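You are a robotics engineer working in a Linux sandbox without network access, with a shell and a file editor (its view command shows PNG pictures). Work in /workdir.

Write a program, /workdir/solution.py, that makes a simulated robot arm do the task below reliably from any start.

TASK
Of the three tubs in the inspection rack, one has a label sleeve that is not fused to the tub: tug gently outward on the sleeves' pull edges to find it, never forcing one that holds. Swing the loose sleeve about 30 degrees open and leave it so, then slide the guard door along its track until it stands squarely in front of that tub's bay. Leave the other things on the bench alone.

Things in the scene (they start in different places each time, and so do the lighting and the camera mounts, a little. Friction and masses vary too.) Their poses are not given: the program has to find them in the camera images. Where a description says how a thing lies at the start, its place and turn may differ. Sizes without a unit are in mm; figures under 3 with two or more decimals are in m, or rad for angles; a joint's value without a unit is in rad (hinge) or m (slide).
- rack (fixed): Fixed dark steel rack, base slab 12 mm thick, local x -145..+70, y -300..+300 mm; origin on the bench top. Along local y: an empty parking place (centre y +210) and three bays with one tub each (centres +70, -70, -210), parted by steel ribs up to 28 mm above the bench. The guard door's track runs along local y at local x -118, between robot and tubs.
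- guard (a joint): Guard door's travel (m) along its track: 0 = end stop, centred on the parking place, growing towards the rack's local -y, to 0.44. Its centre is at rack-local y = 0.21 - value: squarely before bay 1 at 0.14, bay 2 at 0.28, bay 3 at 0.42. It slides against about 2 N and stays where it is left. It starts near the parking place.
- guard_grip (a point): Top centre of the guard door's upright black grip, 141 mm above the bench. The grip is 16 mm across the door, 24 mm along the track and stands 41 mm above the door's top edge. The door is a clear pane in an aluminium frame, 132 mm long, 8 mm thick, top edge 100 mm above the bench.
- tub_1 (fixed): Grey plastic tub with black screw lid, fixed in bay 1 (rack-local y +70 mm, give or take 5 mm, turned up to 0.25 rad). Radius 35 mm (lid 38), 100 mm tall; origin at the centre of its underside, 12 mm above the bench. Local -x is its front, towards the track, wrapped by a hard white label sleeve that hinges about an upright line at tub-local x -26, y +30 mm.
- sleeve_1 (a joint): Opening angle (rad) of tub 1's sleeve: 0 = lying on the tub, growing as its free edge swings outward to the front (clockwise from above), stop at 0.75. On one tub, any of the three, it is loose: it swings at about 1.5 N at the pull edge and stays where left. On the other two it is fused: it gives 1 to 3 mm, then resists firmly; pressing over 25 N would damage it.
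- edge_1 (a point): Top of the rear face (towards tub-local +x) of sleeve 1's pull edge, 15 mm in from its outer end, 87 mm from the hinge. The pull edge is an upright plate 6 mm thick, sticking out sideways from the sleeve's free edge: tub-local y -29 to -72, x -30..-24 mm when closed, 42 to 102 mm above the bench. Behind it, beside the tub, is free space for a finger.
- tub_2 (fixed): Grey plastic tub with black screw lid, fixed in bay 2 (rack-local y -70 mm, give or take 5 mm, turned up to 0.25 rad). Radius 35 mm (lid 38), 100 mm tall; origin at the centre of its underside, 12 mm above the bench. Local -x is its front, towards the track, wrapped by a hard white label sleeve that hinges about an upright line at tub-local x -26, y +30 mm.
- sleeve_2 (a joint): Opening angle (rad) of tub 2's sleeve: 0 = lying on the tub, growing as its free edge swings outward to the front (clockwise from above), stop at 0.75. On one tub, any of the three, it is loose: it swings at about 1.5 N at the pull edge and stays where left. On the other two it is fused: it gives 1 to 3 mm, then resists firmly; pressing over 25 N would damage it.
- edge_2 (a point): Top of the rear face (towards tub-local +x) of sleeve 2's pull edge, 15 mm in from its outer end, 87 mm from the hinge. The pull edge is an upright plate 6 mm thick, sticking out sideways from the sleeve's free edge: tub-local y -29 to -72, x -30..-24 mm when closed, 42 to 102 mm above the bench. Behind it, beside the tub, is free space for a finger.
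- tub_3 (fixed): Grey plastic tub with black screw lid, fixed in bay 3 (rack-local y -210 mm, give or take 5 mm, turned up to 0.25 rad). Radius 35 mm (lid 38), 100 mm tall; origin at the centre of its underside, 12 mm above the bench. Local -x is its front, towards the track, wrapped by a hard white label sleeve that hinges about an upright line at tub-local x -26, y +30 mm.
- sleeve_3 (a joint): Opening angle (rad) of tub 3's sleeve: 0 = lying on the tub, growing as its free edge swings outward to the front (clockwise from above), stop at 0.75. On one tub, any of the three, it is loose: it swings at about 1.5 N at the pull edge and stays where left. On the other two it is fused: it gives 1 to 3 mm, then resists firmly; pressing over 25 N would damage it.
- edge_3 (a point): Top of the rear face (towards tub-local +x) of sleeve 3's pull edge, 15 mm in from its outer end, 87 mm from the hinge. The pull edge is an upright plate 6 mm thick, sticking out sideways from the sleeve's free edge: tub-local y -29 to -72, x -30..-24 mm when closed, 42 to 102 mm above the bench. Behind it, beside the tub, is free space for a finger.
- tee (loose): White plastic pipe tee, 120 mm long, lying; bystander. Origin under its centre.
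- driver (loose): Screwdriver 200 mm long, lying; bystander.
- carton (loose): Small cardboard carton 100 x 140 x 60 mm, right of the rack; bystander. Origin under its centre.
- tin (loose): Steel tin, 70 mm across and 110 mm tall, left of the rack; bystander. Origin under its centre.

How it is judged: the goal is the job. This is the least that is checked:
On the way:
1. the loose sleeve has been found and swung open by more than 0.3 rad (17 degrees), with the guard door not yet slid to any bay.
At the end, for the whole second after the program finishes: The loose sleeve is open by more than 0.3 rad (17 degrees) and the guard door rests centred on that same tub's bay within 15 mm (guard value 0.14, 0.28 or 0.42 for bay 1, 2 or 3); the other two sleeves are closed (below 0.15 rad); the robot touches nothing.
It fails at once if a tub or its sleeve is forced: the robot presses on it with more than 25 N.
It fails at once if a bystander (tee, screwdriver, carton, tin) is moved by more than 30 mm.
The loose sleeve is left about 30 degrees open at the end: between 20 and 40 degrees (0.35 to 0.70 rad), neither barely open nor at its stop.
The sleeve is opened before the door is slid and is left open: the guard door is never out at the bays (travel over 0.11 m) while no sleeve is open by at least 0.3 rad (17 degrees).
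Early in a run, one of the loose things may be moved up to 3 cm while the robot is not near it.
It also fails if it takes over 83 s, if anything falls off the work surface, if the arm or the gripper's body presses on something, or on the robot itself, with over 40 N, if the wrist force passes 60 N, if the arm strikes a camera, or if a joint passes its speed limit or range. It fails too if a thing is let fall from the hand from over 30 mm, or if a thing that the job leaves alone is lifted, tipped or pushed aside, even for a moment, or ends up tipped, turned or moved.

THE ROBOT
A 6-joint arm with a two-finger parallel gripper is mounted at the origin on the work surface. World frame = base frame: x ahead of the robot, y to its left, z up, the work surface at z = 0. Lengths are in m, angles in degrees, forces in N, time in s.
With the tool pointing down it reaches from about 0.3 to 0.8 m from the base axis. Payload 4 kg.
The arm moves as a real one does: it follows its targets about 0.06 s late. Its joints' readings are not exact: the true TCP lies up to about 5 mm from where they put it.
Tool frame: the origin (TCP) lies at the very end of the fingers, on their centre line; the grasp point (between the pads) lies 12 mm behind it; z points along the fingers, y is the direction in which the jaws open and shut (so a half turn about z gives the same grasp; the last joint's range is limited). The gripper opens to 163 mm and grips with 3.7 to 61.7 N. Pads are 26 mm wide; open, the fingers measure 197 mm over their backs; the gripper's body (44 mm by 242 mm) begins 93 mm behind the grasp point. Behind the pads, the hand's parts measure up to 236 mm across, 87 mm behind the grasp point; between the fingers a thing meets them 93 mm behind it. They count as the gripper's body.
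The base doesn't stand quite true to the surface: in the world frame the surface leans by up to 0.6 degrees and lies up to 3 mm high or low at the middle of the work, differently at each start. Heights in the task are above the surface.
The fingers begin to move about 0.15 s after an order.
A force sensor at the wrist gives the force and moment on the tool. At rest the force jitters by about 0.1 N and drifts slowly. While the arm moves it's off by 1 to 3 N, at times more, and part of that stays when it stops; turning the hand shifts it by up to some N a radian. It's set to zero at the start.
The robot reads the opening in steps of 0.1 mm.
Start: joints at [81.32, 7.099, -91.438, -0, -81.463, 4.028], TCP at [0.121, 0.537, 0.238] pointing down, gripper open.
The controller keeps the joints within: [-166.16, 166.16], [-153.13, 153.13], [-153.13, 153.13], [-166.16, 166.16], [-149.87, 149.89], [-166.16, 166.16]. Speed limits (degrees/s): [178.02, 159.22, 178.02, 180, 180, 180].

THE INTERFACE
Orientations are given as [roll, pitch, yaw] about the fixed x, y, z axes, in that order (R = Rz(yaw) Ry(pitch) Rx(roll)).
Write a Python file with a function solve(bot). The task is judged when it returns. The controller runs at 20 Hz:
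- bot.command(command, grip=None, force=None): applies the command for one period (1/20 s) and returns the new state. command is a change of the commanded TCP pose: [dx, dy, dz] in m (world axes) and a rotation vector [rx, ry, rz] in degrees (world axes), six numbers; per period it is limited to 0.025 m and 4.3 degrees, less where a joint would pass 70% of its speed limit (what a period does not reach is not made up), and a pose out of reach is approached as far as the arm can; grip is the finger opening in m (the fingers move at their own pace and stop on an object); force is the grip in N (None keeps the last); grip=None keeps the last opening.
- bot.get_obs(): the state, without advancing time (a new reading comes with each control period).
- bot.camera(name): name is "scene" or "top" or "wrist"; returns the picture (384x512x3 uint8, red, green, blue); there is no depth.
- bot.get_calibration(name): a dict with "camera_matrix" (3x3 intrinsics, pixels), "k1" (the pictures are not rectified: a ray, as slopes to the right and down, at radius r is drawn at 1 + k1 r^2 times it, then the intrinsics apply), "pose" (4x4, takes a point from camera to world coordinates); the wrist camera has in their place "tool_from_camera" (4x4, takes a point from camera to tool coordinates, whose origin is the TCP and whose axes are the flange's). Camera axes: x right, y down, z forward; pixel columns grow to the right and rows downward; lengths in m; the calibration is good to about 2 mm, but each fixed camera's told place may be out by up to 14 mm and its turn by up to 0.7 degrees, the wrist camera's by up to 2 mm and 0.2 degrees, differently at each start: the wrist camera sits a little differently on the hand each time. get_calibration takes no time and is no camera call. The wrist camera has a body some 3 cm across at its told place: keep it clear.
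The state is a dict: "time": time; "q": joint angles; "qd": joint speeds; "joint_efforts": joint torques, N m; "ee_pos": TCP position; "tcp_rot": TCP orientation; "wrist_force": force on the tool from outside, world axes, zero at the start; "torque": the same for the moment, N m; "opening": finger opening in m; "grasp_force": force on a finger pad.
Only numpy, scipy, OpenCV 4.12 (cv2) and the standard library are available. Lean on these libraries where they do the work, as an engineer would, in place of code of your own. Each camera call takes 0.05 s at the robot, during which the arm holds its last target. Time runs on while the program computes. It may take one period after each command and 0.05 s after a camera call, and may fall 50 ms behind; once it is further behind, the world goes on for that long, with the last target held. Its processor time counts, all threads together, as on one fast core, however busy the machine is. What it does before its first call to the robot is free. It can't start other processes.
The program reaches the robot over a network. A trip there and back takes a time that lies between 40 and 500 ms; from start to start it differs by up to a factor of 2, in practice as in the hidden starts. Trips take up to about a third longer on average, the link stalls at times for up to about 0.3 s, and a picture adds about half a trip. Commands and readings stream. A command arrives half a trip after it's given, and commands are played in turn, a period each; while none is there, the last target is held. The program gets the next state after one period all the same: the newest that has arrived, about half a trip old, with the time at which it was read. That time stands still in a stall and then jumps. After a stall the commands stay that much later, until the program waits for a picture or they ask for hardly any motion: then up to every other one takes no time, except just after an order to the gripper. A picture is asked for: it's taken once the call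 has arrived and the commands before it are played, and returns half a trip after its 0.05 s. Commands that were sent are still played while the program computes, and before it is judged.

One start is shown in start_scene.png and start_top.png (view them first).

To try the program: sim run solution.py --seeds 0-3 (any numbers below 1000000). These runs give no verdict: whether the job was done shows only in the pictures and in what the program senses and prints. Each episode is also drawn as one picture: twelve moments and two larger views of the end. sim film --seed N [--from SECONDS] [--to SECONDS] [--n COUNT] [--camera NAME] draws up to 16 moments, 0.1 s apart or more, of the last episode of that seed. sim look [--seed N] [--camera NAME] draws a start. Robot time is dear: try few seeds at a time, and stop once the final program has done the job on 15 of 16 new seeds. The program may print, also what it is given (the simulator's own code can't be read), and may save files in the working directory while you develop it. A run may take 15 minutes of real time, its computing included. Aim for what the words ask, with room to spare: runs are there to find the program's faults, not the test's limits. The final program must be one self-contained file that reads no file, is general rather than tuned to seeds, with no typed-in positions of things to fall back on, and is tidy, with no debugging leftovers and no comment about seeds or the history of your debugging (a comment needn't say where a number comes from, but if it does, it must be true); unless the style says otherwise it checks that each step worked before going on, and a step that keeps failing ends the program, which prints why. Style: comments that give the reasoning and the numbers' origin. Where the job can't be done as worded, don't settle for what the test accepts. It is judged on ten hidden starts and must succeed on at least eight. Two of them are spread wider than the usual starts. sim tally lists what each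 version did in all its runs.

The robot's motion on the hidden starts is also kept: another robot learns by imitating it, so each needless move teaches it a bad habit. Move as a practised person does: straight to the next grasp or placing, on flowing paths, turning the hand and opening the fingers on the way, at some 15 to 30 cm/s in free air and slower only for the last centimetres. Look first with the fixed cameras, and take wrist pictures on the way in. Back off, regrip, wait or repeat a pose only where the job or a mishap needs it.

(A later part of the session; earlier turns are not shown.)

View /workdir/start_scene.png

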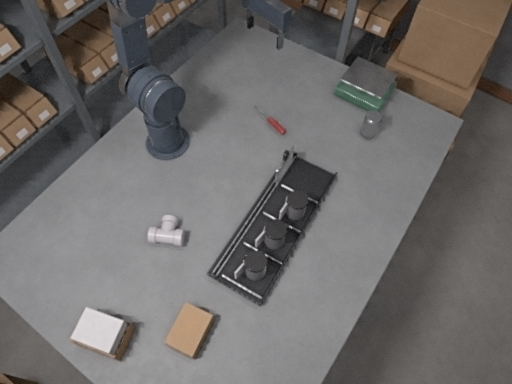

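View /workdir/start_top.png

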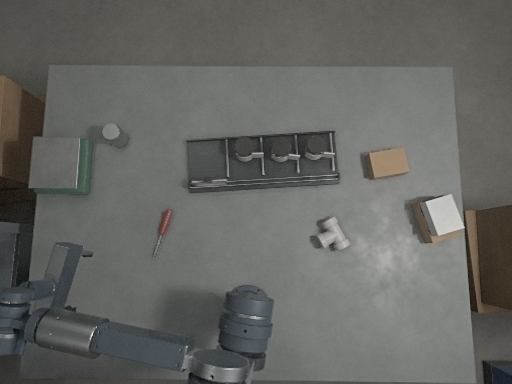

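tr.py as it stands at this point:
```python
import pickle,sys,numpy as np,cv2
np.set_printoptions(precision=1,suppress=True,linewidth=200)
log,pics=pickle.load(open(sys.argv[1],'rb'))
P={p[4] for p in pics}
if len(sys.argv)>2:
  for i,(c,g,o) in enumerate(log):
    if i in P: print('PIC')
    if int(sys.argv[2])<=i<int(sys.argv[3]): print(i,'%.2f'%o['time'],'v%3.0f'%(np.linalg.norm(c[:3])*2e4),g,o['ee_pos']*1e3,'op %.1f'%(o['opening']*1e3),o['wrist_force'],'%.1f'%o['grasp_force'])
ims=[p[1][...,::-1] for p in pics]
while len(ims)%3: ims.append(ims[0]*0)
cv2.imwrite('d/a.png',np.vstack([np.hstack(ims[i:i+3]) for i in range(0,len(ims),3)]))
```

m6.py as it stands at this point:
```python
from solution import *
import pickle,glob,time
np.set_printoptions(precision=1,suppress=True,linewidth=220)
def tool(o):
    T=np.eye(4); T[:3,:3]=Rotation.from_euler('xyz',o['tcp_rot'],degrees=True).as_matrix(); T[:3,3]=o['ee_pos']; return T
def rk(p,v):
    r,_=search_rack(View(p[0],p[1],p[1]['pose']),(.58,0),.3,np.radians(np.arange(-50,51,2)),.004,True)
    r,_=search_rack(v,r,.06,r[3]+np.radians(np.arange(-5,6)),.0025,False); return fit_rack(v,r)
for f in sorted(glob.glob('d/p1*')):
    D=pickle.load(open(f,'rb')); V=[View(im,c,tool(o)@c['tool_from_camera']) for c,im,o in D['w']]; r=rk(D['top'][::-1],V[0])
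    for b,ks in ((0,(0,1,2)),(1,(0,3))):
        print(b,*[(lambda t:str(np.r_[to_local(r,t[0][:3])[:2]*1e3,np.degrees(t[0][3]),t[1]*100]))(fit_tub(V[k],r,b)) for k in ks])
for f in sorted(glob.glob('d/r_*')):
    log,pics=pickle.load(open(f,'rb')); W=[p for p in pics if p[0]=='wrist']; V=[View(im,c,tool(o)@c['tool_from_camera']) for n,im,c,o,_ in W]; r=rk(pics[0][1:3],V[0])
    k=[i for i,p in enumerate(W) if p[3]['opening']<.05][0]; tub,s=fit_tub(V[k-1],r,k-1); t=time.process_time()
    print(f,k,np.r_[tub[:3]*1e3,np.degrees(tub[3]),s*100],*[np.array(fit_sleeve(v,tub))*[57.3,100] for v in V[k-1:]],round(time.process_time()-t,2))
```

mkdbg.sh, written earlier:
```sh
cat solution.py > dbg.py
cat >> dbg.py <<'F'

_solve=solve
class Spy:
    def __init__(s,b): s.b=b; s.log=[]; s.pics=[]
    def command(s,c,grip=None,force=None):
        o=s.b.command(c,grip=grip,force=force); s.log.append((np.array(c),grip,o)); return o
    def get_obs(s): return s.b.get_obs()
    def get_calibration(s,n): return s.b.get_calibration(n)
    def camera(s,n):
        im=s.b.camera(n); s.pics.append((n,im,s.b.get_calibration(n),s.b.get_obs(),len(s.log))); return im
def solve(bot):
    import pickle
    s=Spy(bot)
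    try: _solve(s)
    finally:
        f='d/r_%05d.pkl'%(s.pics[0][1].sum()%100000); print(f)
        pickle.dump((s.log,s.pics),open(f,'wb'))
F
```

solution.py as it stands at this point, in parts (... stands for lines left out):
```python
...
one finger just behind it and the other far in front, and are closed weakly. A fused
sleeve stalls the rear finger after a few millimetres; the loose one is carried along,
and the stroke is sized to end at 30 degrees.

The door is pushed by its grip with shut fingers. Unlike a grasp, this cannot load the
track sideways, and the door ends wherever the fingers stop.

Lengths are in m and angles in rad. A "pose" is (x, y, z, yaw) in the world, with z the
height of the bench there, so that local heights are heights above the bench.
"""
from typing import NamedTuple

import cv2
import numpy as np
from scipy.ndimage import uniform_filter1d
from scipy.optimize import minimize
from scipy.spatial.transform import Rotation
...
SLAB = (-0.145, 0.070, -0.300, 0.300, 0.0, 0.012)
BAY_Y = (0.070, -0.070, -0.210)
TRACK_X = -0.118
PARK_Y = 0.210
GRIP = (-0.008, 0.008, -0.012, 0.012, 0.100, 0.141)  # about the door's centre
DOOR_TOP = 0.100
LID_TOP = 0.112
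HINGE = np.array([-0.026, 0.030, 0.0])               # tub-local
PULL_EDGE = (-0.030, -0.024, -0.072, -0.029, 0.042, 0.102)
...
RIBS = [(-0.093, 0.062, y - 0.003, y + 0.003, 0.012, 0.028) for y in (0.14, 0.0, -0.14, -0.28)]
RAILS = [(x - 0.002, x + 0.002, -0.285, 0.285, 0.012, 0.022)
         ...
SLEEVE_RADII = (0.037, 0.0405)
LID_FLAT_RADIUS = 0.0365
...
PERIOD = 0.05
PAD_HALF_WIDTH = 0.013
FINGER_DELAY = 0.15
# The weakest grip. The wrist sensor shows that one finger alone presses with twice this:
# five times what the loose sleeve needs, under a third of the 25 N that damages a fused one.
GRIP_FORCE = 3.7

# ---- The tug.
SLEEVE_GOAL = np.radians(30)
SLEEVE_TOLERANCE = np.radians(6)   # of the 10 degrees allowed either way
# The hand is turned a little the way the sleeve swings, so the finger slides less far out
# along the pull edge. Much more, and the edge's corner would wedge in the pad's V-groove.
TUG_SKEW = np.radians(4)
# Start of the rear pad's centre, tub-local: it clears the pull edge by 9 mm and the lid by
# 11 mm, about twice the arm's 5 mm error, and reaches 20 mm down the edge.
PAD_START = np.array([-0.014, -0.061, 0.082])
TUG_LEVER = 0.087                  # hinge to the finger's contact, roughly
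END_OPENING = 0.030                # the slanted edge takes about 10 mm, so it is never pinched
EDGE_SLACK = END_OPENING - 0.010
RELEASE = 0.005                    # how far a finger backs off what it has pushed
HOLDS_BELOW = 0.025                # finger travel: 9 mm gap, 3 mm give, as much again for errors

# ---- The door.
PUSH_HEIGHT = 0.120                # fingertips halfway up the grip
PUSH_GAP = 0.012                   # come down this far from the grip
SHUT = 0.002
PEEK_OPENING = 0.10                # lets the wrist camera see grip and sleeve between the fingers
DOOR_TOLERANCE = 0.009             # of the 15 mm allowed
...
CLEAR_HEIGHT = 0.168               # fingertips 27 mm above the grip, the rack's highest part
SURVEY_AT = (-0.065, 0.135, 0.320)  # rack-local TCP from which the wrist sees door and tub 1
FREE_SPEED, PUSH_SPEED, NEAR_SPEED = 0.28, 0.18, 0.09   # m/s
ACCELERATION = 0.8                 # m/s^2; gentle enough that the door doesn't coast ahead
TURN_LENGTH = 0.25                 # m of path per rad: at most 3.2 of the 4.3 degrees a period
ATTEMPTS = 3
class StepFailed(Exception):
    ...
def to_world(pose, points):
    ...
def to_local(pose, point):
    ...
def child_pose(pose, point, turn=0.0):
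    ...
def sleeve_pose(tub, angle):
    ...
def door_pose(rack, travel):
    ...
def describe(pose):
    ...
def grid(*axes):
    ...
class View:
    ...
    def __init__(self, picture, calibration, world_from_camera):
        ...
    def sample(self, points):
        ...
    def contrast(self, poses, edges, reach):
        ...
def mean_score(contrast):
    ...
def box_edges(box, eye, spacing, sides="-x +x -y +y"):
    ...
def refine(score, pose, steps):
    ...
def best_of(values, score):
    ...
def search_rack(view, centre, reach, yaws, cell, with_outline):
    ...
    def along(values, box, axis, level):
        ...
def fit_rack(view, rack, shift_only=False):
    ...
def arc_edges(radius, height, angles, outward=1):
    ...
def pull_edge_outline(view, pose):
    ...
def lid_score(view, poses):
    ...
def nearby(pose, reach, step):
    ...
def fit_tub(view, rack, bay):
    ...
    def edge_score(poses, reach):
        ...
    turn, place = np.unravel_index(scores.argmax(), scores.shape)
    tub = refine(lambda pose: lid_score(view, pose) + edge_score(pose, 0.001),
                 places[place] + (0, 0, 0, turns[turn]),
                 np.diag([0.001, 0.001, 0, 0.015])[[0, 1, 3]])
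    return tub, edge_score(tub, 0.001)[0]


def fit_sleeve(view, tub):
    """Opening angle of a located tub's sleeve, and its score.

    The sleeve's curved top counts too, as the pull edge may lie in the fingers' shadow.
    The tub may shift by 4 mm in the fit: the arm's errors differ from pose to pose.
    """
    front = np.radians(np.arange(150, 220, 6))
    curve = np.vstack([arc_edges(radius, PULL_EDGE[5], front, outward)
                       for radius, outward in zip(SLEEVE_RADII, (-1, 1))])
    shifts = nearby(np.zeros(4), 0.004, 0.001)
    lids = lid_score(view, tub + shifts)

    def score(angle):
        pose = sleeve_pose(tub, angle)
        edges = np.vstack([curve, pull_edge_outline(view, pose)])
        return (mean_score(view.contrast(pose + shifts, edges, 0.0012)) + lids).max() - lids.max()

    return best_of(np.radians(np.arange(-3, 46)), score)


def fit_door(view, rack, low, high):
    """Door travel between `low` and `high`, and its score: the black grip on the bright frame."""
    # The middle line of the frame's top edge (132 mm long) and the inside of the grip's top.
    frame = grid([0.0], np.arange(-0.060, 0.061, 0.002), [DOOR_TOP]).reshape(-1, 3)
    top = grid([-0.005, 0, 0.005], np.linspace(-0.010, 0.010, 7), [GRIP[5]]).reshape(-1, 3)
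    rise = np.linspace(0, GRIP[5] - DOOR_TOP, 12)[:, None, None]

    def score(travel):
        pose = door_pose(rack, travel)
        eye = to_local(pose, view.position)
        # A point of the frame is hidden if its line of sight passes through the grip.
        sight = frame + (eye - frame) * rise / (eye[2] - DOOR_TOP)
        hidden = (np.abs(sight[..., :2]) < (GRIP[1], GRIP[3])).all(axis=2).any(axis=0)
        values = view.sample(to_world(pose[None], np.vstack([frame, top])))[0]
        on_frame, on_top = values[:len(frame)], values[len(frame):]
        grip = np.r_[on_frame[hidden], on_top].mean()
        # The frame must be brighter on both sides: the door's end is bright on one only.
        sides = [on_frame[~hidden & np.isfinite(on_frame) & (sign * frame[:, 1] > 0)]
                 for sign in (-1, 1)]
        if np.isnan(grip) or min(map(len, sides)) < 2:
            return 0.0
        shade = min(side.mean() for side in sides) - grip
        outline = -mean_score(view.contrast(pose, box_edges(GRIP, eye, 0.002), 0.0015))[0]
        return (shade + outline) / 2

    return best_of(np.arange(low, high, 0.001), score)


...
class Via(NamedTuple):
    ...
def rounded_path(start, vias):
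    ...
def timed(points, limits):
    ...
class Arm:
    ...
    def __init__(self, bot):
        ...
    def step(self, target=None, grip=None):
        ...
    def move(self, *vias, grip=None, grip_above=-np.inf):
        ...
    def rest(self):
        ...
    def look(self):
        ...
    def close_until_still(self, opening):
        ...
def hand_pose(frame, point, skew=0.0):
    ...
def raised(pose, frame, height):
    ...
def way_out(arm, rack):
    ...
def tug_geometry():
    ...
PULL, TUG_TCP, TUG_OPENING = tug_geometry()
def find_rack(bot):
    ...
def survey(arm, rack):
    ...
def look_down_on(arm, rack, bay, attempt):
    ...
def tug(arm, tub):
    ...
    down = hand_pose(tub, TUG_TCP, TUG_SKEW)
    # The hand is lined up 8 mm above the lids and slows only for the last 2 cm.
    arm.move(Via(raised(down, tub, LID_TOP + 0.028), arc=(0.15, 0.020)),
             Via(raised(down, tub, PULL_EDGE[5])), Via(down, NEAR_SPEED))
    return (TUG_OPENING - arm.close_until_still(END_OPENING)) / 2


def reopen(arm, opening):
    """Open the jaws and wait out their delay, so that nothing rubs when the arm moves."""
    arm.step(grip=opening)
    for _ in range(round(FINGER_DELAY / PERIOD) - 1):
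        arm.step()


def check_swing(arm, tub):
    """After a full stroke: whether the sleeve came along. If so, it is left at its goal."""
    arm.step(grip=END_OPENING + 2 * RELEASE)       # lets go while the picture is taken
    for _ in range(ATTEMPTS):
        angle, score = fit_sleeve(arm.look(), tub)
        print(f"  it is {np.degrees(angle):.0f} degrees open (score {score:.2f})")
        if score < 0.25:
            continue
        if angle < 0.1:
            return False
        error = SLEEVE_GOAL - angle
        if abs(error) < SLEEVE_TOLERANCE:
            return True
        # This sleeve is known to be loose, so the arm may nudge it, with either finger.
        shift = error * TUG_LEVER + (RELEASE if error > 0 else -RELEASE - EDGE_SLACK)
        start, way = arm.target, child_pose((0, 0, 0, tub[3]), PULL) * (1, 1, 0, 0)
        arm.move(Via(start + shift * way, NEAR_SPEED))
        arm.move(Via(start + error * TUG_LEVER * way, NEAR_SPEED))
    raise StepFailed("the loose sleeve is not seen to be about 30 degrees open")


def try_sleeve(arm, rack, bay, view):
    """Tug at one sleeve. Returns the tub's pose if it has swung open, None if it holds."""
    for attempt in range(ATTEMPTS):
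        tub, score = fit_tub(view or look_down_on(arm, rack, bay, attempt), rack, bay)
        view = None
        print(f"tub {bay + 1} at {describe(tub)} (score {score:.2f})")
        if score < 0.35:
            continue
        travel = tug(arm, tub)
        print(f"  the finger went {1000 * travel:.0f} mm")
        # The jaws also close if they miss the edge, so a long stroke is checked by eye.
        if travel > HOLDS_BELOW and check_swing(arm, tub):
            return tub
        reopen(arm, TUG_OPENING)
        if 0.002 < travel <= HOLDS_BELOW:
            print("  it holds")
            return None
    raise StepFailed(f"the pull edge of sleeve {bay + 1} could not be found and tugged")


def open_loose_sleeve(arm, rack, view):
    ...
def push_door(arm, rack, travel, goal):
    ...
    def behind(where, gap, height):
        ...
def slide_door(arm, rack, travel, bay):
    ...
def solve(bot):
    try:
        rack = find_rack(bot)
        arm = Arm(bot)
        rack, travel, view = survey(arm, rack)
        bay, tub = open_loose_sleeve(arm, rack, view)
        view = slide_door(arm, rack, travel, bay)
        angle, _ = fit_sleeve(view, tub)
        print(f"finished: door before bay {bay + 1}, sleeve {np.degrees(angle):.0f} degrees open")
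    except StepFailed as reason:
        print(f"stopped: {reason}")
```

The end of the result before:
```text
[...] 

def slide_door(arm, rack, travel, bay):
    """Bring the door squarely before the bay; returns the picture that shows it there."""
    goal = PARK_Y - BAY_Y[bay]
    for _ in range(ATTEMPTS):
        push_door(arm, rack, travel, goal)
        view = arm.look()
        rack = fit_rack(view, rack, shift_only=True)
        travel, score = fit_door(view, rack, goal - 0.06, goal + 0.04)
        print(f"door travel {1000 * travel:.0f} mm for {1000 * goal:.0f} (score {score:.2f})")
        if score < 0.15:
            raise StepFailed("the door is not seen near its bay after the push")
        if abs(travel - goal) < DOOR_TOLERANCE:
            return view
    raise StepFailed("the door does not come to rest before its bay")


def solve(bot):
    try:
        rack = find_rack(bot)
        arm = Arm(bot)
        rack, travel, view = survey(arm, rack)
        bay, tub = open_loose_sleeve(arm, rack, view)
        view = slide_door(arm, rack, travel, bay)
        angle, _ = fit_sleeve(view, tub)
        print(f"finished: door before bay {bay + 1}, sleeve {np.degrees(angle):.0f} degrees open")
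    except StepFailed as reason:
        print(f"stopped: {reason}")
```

```bash
cd /workdir; python3 - <<'E'
s=open('solution.py').read()
s=s.replace('''A "pose" is (x, y, z, yaw) in the world, with z the
height of the bench there, so that local heights are heights above the bench.''','''A "pose" is (x, y, z, yaw) in the world. The rack's,
tubs' and door's frames lie on the bench, so their local heights are heights above it.''')
s=s.replace("def reopen(arm, opening):","def reopen(arm):").replace("arm.step(grip=opening)\n    for _ in range(round(FINGER","arm.step(grip=TUG_OPENING)\n    for _ in range(round(FINGER").replace("reopen(arm, TUG_OPENING)","reopen(arm)")
s=s.replace('''        angle, _ = fit_sleeve(view, tub)
        print(f"finished: door before bay {bay + 1}, sleeve {np.degrees(angle):.0f} degrees open")
''','''        degrees = np.degrees(fit_sleeve(view, tub)[0])
        if not 20 < degrees < 40:
            raise StepFailed(f"at the end the sleeve looks {degrees:.0f} degrees open")
        print(f"finished: door before bay {bay + 1}, sleeve {degrees:.0f} degrees open")
''')
open('solution.py','w').write(s)
E
sim run solution.py --seeds 200-207
```

```text
seed 200: ran (10.24 s, 0.28 s of it while the program computed)
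  peaks (forces smoothed over 0.04 s; joint_speed as a share of its limit): {'wrist_N': 4.55, 'joint_speed': 0.29}
  printed:
    rack at (586, 132, -0) mm, 25.0 degrees (score 0.53), door travel 17 mm (score 0.71)
    tub 1 at (557, 197, -0) mm, 21.8 degrees (score 0.69)
      the finger went 53 mm
      it is 31 degrees open (score 0.82)
    door travel 138 mm for 140 (score 0.78)
    finished: door before bay 1, sleeve 28 degrees open
seed 201: ran (18.97 s, 0.26 s of it while the program computed)
  peaks (forces smoothed over 0.04 s; joint_speed as a share of its limit): {'wrist_N': 10.49, 'joint_speed': 0.23}
  printed:
    rack at (504, 110, -4) mm, -5.6 degrees (score 0.52), door travel 25 mm (score 0.55)
    tub 1 at (514, 179, -4) mm, -4.3 degrees (score 0.78)
      the finger went 11 mm
      it holds
    tub 2 at (502, 44, -4) mm, -3.6 degrees (score 0.78)
      the finger went 11 mm
      it holds
    tub 3 at (478, -102, -4) mm, -11.3 degrees (score 0.56)
      the finger went 53 mm
      it is 30 degrees open (score 0.52)
    door travel 420 mm for 420 (score 0.74)
    finished: door before bay 3, sleeve 28 degrees open
seed 202: ran (10.92 s, 0.3 s of it while the program computed)
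  peaks (forces smoothed over 0.04 s; joint_speed as a share of its limit): {'wrist_N': 4.61, 'joint_speed': 0.21}
  printed:
    rack at (610, 19, -5) mm, -6.7 degrees (score 0.54), door travel 16 mm (score 0.71)
    tub 1 at (616, 88, -5) mm, 3.4 degrees (score 0.72)
      the finger went 53 mm
      it is 29 degrees open (score 0.64)
    door travel 141 mm for 140 (score 0.58)
    finished: door before bay 1, sleeve 27 degrees open
seed 203: ran (10.52 s, 0.28 s of it while the program computed)
  peaks (forces smoothed over 0.04 s; joint_speed as a share of its limit): {'wrist_N': 4.53, 'joint_speed': 0.21}
  printed:
    rack at (494, -75, -1) mm, -14.4 degrees (score 0.49), door travel 18 mm (score 0.52)
    tub 1 at (510, -3, -1) mm, -15.9 degrees (score 0.66)
      the finger went 53 mm
      it is 30 degrees open (score 0.80)
    door travel 137 mm for 140 (score 0.63)
    finished: door before bay 1, sleeve 27 degrees open
seed 204: ran (20.01 s, 0.26 s of it while the program computed)
  peaks (forces smoothed over 0.04 s; joint_speed as a share of its limit): {'wrist_N': 10.75, 'joint_speed': 0.3}
  printed:
    rack at (661, -42, -0) mm, -24.4 degrees (score 0.49), door travel 30 mm (score 0.66)
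    tub 1 at (682, 25, -0) mm, -26.6 degrees (score 0.79)
      the finger went 11 mm
      it holds
    tub 2 at (639, -103, -0) mm, -37.3 degrees (score 0.95)
      the finger went 10 mm
      it holds
    tub 3 at (567, -229, -0) mm, -31.4 degrees (score 0.92)
      the finger went 53 mm
      it is 32 degrees open (score 0.75)
    door travel 421 mm for 420 (score 0.42)
    finished: door before bay 3, sleeve 30 degrees open
seed 205: ran (17.01 s, 0.28 s of it while the program computed)
  peaks (forces smoothed over 0.04 s; joint_speed as a share of its limit): {'wrist_N': 10.08, 'joint_speed': 0.26}
  printed:
    rack at (576, -60, -1) mm, -4.2 degrees (score 0.52), door travel 0 mm (score 0.62)
    tub 1 at (579, 6, -1) mm, -14.1 degrees (score 0.86)
      the finger went 11 mm
      it holds
    tub 2 at (569, -123, -1) mm, 0.3 degrees (score 0.89)
      the finger went 12 mm
      it holds
    tub 3 at (562, -264, -1) mm, 7.4 degrees (score 0.73)
      the finger went 53 mm
      it is 36 degrees open (score 0.47)
      it is 20 degrees open (score 0.50)
      it is 41 degrees open (score 0.45)
    stopped: the loose sleeve is not seen to be about 30 degrees open
seed 206: ran (15.2 s, 0.35 s of it while the program computed)
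  peaks (forces smoothed over 0.04 s; joint_speed as a share of its limit): {'wrist_N': 9.93, 'joint_speed': 0.25}
  printed:
    rack at (622, 2, -3) mm, 9.7 degrees (score 0.53), door travel 19 mm (score 0.73)
    tub 1 at (615, 67, -3) mm, 21.1 degrees (score 0.91)
      the finger went 13 mm
      it holds
    tub 2 at (632, -62, -3) mm, 22.7 degrees (score 0.88)
      the finger went 53 mm
      it is 30 degrees open (score 0.60)
    door travel 278 mm for 280 (score 0.70)
    finished: door before bay 2, sleeve 28 degrees open
seed 207: ran (10.5 s, 0.26 s of it while the program computed)
  peaks (forces smoothed over 0.04 s; joint_speed as a share of its limit): {'wrist_N': 4.65, 'joint_speed': 0.22}
  printed:
    rack at (506, 13, 1) mm, -6.9 degrees (score 0.55), door travel 1 mm (score 0.65)
    tub 1 at (520, 82, 1) mm, -13.9 degrees (score 0.74)
      the finger went 53 mm
      it is 30 degrees open (score 0.53)
    door travel 136 mm for 140 (score 0.64)
    finished: door before bay 1, sleeve 28 degrees open
seed 200 drawn, picture: /workdir/pics/film_27_200.png
seed 201 drawn, picture: /workdir/pics/film_27_201.png
seed 202 drawn, picture: /workdir/pics/film_27_202.png
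seed 203 drawn, picture: /workdir/pics/film_27_203.png
seed 204 drawn, picture: /workdir/pics/film_27_204.png
seed 205 drawn, picture: /workdir/pics/film_27_205.png
seed 206 drawn, picture: /workdir/pics/film_27_206.png
seed 207 drawn, picture: /workdir/pics/film_27_207.png
8 run
```

```bash
cd /workdir; sh mkdbg.sh; sim run dbg.py --seeds 205; f=$(ls -t d/r_*|head -1); python3 tr.py $f
```

View /workdir/d/a.png

```text
seed 205: ran (17.01 s, 0.23 s of it while the program computed)
  peaks (forces smoothed over 0.04 s; joint_speed as a share of its limit): {'wrist_N': 10.09, 'joint_speed': 0.27}
  printed:
    rack at (576, -60, -1) mm, -4.1 degrees (score 0.52), door travel 0 mm (score 0.63)
    tub 1 at (579, 6, -1) mm, -14.2 degrees (score 0.85)
      the finger went 11 mm
      it holds
    tub 2 at (570, -124, -1) mm, -1.3 degrees (score 0.90)
      the finger went 11 mm
      it holds
    tub 3 at (561, -264, -1) mm, 8.0 degrees (score 0.73)
      the finger went 53 mm
      it is 36 degrees open (score 0.46)
      it is 21 degrees open (score 0.45)
      it is 40 degrees open (score 0.41)
    stopped: the loose sleeve is not seen to be about 30 degrees open
    d/r_72055.pkl
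seed 205 drawn, picture: /workdir/pics/film_28_205.png
1 run
```

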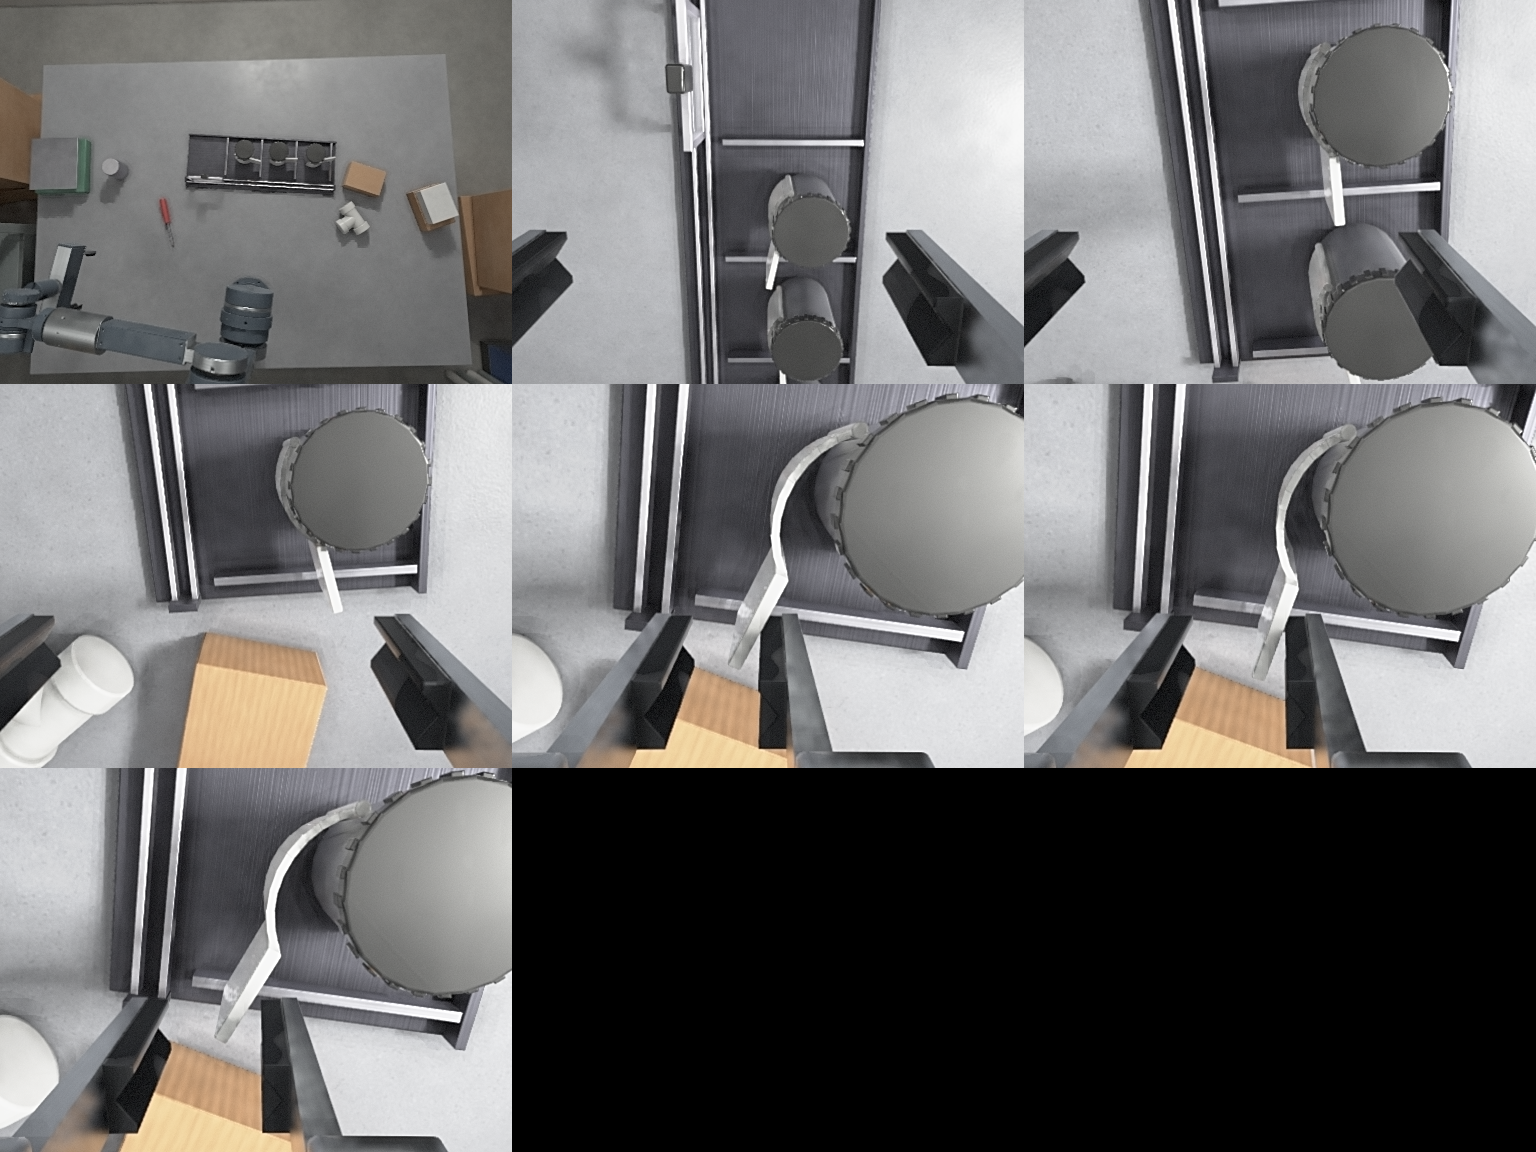

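```bash
cd /workdir; cp solution.py v1.py; cat > edit.py <<'E'
s=open('solution.py').read()
def between(s,a,b,new): 
    i=s.index(a); j=s.index(b,i) if b else len(s); return s[:i]+new+s[j:]
s=between(s,'def fit_sleeve','def fit_door','''def fit_sleeve(view, tub):
    """Opening angle of a located tub's sleeve, and its score.

    The curved part is always white on the dark slab. The pull edge may lie in the fingers'
    shadow and in front of the bench, so there a contrast of either sign counts.
    The tub may shift by 3 mm in the fit: the arm's errors differ from pose to pose.
    """
    front = np.radians(np.arange(150, 225, 6))
    inner, outer = SLEEVE_RADII
    top = np.vstack([arc_edges(inner, PULL_EDGE[5], front, -1),
                     arc_edges(outer, PULL_EDGE[5], front)])
    bottom = arc_edges(outer, PULL_EDGE[4], front)
    shifts = nearby(np.zeros(4), 0.003, 0.001)
    lids = lid_score(view, tub + shifts)

    def score(angle):
        pose = sleeve_pose(tub, angle)
        to_eye = to_local(pose, view.position) - bottom[:, :3]
        curve = np.vstack([top, bottom[(to_eye * bottom[:, 3:]).sum(axis=1) > 0]])
        on_curve = view.contrast(pose + shifts, curve, 0.0012)
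        on_edge = np.abs(view.contrast(pose + shifts, pull_edge_outline(view, pose), 0.0012))
        return (mean_score(np.hstack([on_curve, on_edge])) + lids).max() - lids.max()

    return best_of(np.radians(np.arange(-3, 46)), score)


''')
s=between(s,'def check_swing','def try_sleeve','''def check_swing(arm, tub):
    """After a full stroke: whether the sleeve came along. If so, it is left open far enough.

    It cannot be too far open: had the finger started right at the edge, the 9 mm gained
    would add only 6 degrees.
    """
    arm.step(grip=END_OPENING + 2 * RELEASE)       # lets go while the picture is taken
    for _ in range(ATTEMPTS):
        angle, score = fit_sleeve(arm.look(), tub)
        print(f"  it is {np.degrees(angle):.0f} degrees open (score {score:.2f})")
        if score < 0.25:
            continue
        if angle < 0.1:
            return False
        if angle > SLEEVE_ENOUGH:
            return True
        # This sleeve is known to be loose, so the arm itself may pull it the rest of the way.
        way = child_pose((0, 0, 0, tub[3]), PULL) * (1, 1, 0, 0)
        end = arm.target + (SLEEVE_GOAL - angle) * TUG_LEVER * way
        arm.move(Via(end + RELEASE * way, NEAR_SPEED))
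        arm.move(Via(end, NEAR_SPEED))
    raise StepFailed("the loose sleeve is not seen to be about 30 degrees open")


''')
s=s.replace("SLEEVE_TOLERANCE = np.radians(6)   # of the 10 degrees allowed either way","SLEEVE_ENOUGH = np.radians(23.5)   # the least allowed is 20; pictures are good to about 3")
s=s.replace("EDGE_SLACK = END_OPENING - 0.010\n","").replace("the slanted edge takes about 10 mm, so it is never pinched","the slanted edge takes 10 to 17 mm, so it is never pinched")
open('solution.py','w').write(s)
E
python3 edit.py; OMP_NUM_THREADS=1 python3 m6.py | grep r_
cat > m7.py <<'E'
exec(open('m6.py').read().split("for f in")[0])
def proj(v,P):
    q=(P-v.position)@v.axes; u=q[:,:2]/q[:,2:]; u=u*(1+v.k1*(u**2).sum(1,keepdims=True)); return u*v.matrix[0,0]+v.matrix[:2,2]
out=[]
for f in sorted(glob.glob('d/r_*')):
    log,pics=pickle.load(open(f,'rb')); W=[p for p in pics if p[0]=='wrist']; V=[View(im,c,tool(o)@c['tool_from_camera']) for n,im,c,o,_ in W]; r=rk(pics[0][1:3],V[0])
    k=[i for i,p in enumerate(W) if p[3]['opening']<.05][0]; tub,s=fit_tub(V[k-1],r,k-1); v=V[k]
    a,_=fit_sleeve(v,tub); sp=sleeve_pose(tub,a); I=cv2.resize(W[k][1][:320,190:380,::-1],None,fx=2,fy=2)
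    E=np.vstack([pull_edge_outline(v,sp),arc_edges(.037,.102,np.radians(np.arange(130,225,4)))])
    for P in (to_world(sp,E[:,:3]),to_world(tub,arc_edges(.0365,.112,np.arange(0,6.3,.1))[:,:3])):
        for u in proj(v,P): cv2.circle(I,(int((u[0]-190)*2+1),int(u[1]*2+1)),2,(0,0,255),-1)
    out.append(I)
cv2.imwrite('d/b.png',np.vstack([np.hstack(out[:5]),np.hstack(out[5:10])]))
E
python3 m7.py
```

View /workdir/d/b.png

```text
d/r_00364.pkl 1 [561.1 -72.9   0.  -16.8  72.6] [ 0.  69.3] [31.  67.4] [29.  47.4] [29.  41.6] 0.11
d/r_18612.pkl 1 [583.7 106.8  -0.2   9.5  91.4] [ 0.  37.6] [33.  70.9] [28. 39.] 0.09
d/r_21656.pkl 1 [698.6  31.8  -2.8 -21.2  91.2] [-2.  66.5] [35.  74.4] [27.  55.6] 0.08
d/r_38538.pkl 3 [ 585.4 -120.8   -0.3  -12.5   70.3] [ 0. 76.] [32.  73.1] [31.  45.6] [31.  41.1] 0.13
d/r_39142.pkl 2 [ 561.2 -180.4   -2.     2.8   95.5] [ 0.  87.3] [31.  83.8] [31.  59.2] [31.  64.9] 0.12
d/r_72055.pkl 3 [ 561.2 -263.8   -0.9    8.    72.6] [-1.  52.4] [35.  67.5] [23.  72.1] [39. 62.] 0.12
d/r_72074.pkl 1 [627.9 180.7  -2.9  -2.5  57.3] [ 0.  55.4] [30.  81.6] [29.  49.2] [29.  52.8] 0.12
d/r_75295.pkl 1 [584.9 -13.3  -0.9  14.   77.1] [-2.  48.4] [35. 63.] [27.  81.2] [26.  52.8] 0.12
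d/r_86475.pkl 3 [ 649.8 -143.    -2.9    0.4   91.5] [ 0.  91.8] [31.  63.7] [31. 59.] [31.  61.2] 0.12
d/r_91881.pkl 3 [ 593.1 -251.3   -0.4  -10.7   57.9] [ 0.  62.9] [32.  66.3] [29. 46.] 0.09
```

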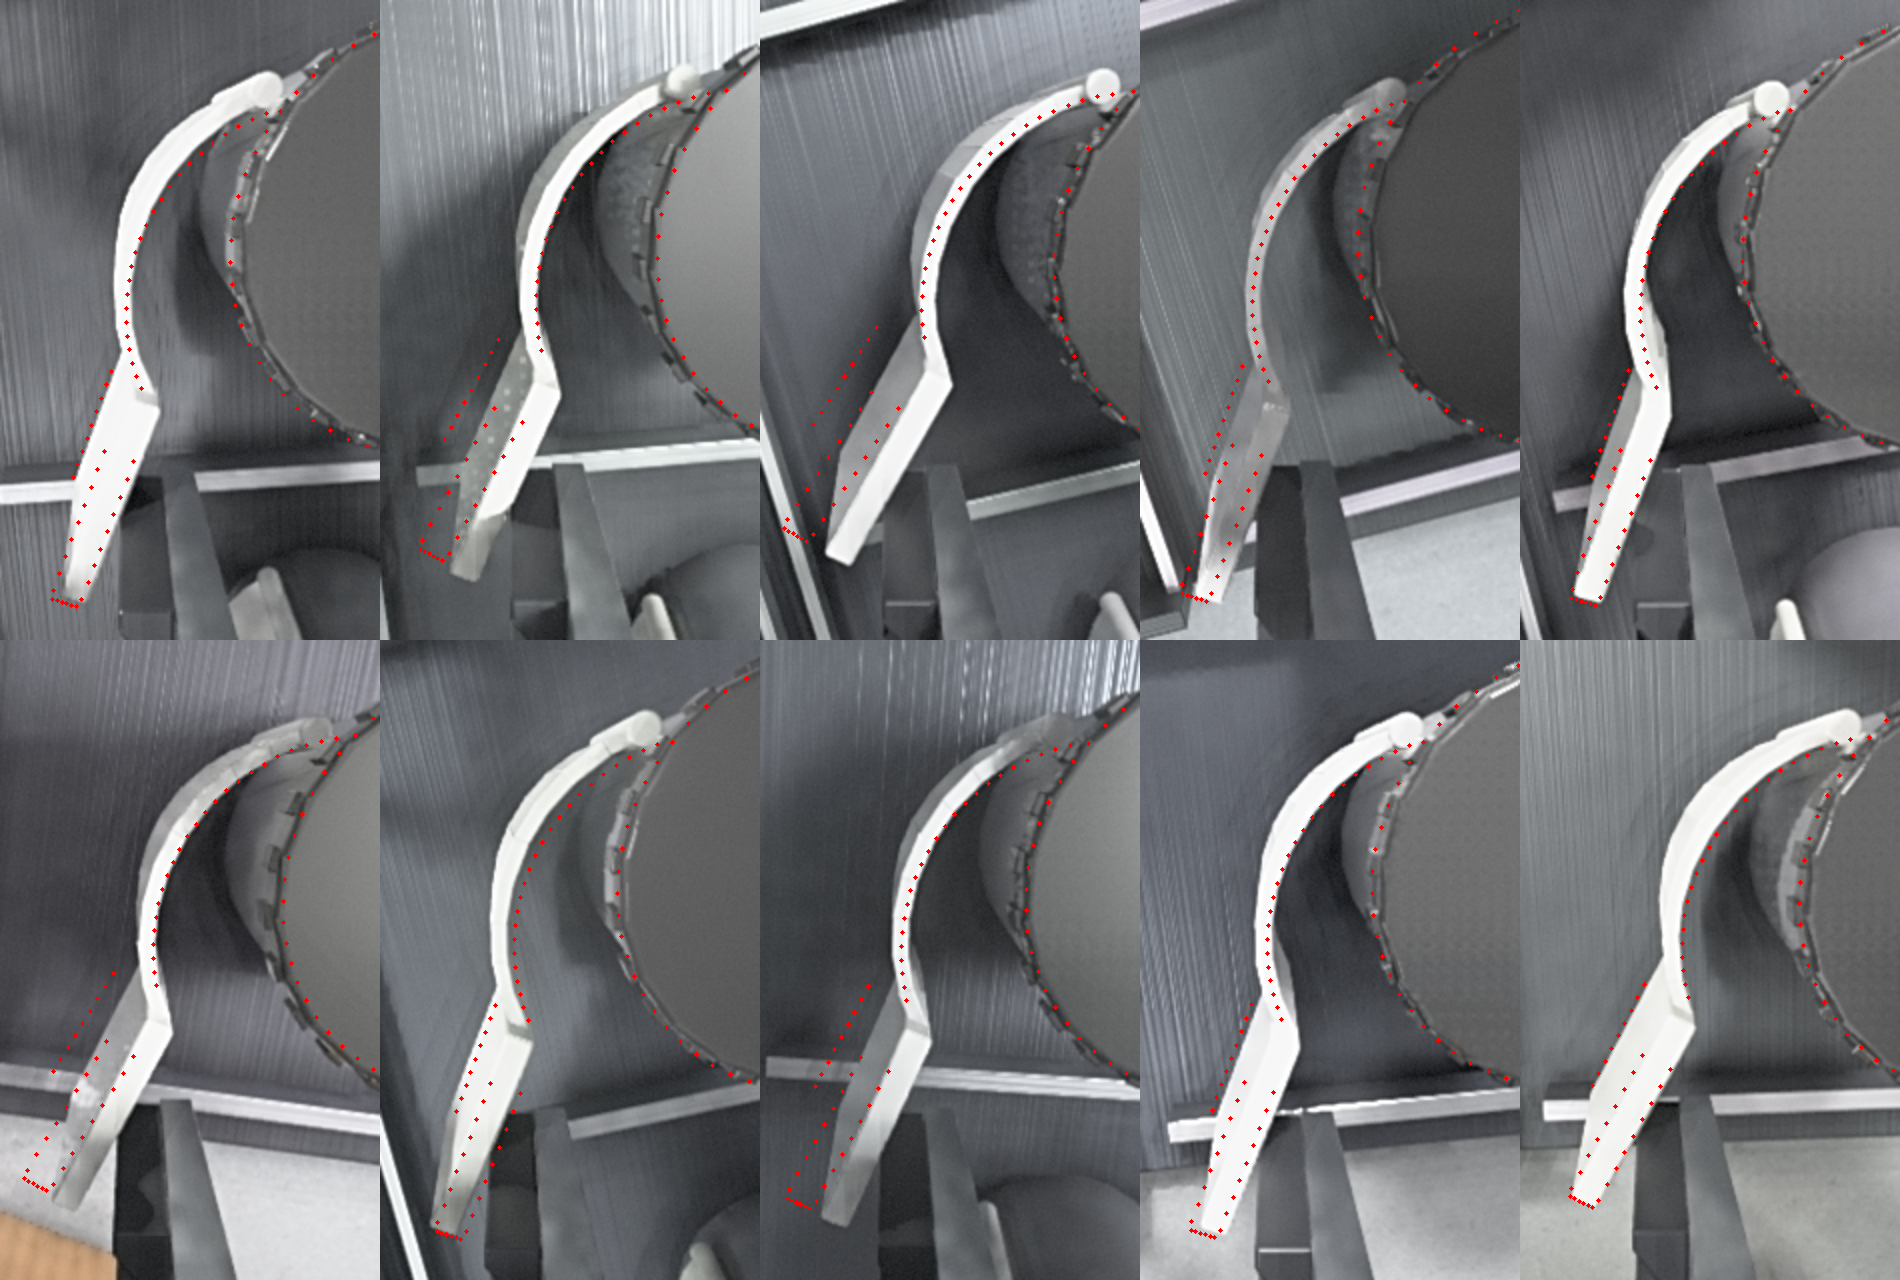

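```bash
cd /workdir; python3 - <<'E'
s=open('solution.py').read()
s=s.replace('''    The curved part is always white on the dark slab. The pull edge may lie in the fingers'
    shadow and in front of the bench, so there a contrast of either sign counts.
''','''    The sleeve's curved part counts too, as the pull edge may lie in the fingers' shadow.
''').replace('''        curve = np.vstack([top, bottom[(to_eye * bottom[:, 3:]).sum(axis=1) > 0]])
        on_curve = view.contrast(pose + shifts, curve, 0.0012)
        on_edge = np.abs(view.contrast(pose + shifts, pull_edge_outline(view, pose), 0.0012))
        return (mean_score(np.hstack([on_curve, on_edge])) + lids).max() - lids.max()
''','''        facing = (to_eye * bottom[:, 3:]).sum(axis=1) > 0
        edges = np.vstack([top, bottom[facing], pull_edge_outline(view, pose)])
        return (mean_score(view.contrast(pose + shifts, edges, 0.0012)) + lids).max() - lids.max()
''')
open('solution.py','w').write(s)
E
cat > m8.py <<'E'
exec(open('m6.py').read().split("for f in")[0])
import solution as S
C=[]
for f in sorted(glob.glob('d/r_*')):
    log,pics=pickle.load(open(f,'rb')); W=[p for p in pics if p[0]=='wrist']; V=[View(im,c,tool(o)@c['tool_from_camera']) for n,im,c,o,_ in W]; r=rk(pics[0][1:3],V[0])
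    k=[i for i,p in enumerate(W) if p[3]['opening']<.05][0]; tub,s=fit_tub(V[k-1],r,k-1); C.append((V[k],tub,V[-1]))
for R in ((37,40.5),(37.5,41),(38,41),(38,41.5),(38,42),(38.5,41.5),(38.5,42),(39,42),(39,42.5),(39.5,43)):
    S.SLEEVE_RADII=np.array(R)/1e3; A=np.array([fit_sleeve(v,t) for v,t,_ in C]); B=np.array([fit_sleeve(v,t) for _,t,v in C])
    print(R,np.degrees(A[:,0]),round(A[:,1].mean(),3),round(A[:,1].min(),2),np.degrees(B[:,0]),round(B[:,1].mean(),3))
E
python3 m8.py
```

```text
(37, 40.5) [30. 28. 30. 31. 31. 35. 30. 30. 31. 32.] 0.668 0.54 [29. 28. 27. 31. 31. 39. 29. 26. 31. 29.] 0.503
(37.5, 41) [31. 29. 31. 31. 32. 32. 30. 32. 31. 32.] 0.707 0.56 [29. 28. 27. 31. 31. 36. 29. 26. 31. 30.] 0.552
(38, 41) [31. 29. 31. 31. 32. 31. 31. 32. 31. 32.] 0.717 0.57 [29. 28. 27. 31. 31. 36. 29. 26. 31. 30.] 0.561
(38, 41.5) [31. 29. 31. 31. 32. 31. 31. 31. 31. 32.] 0.757 0.63 [30. 28. 27. 31. 31. 36. 29. 26. 31. 30.] 0.589
(38, 42) [32. 29. 31. 31. 32. 31. 31. 31. 30. 33.] 0.763 0.58 [30. 27. 29. 32. 31. 35. 29. 26. 33. 30.] 0.606
(38.5, 41.5) [32. 29. 31. 31. 32. 31. 31. 31. 31. 33.] 0.752 0.6 [30. 28. 27. 31. 31. 35. 29. 26. 31. 30.] 0.593
(38.5, 42) [32. 29. 31. 33. 32. 31. 31. 31. 31. 34.] 0.764 0.56 [30. 27. 29. 32. 31. 35. 29. 26. 33. 30.] 0.614
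(39, 42) [32. 29. 31. 33. 32. 31. 30. 31. 31. 34.] 0.75 0.55 [30. 28. 29. 32. 31. 35. 29. 26. 33. 30.] 0.615
(39, 42.5) [32. 29. 31. 33. 32. 31. 31. 31. 31. 34.] 0.757 0.52 [31. 28. 30. 34. 33. 35. 31. 26. 33. 30.] 0.654
(39.5, 43) [31. 29. 31. 32. 32. 31. 32. 31. 31. 34.] 0.732 0.45 [31. 28. 30. 34. 34. 35. 31. 26. 33. 32.] 0.693
```

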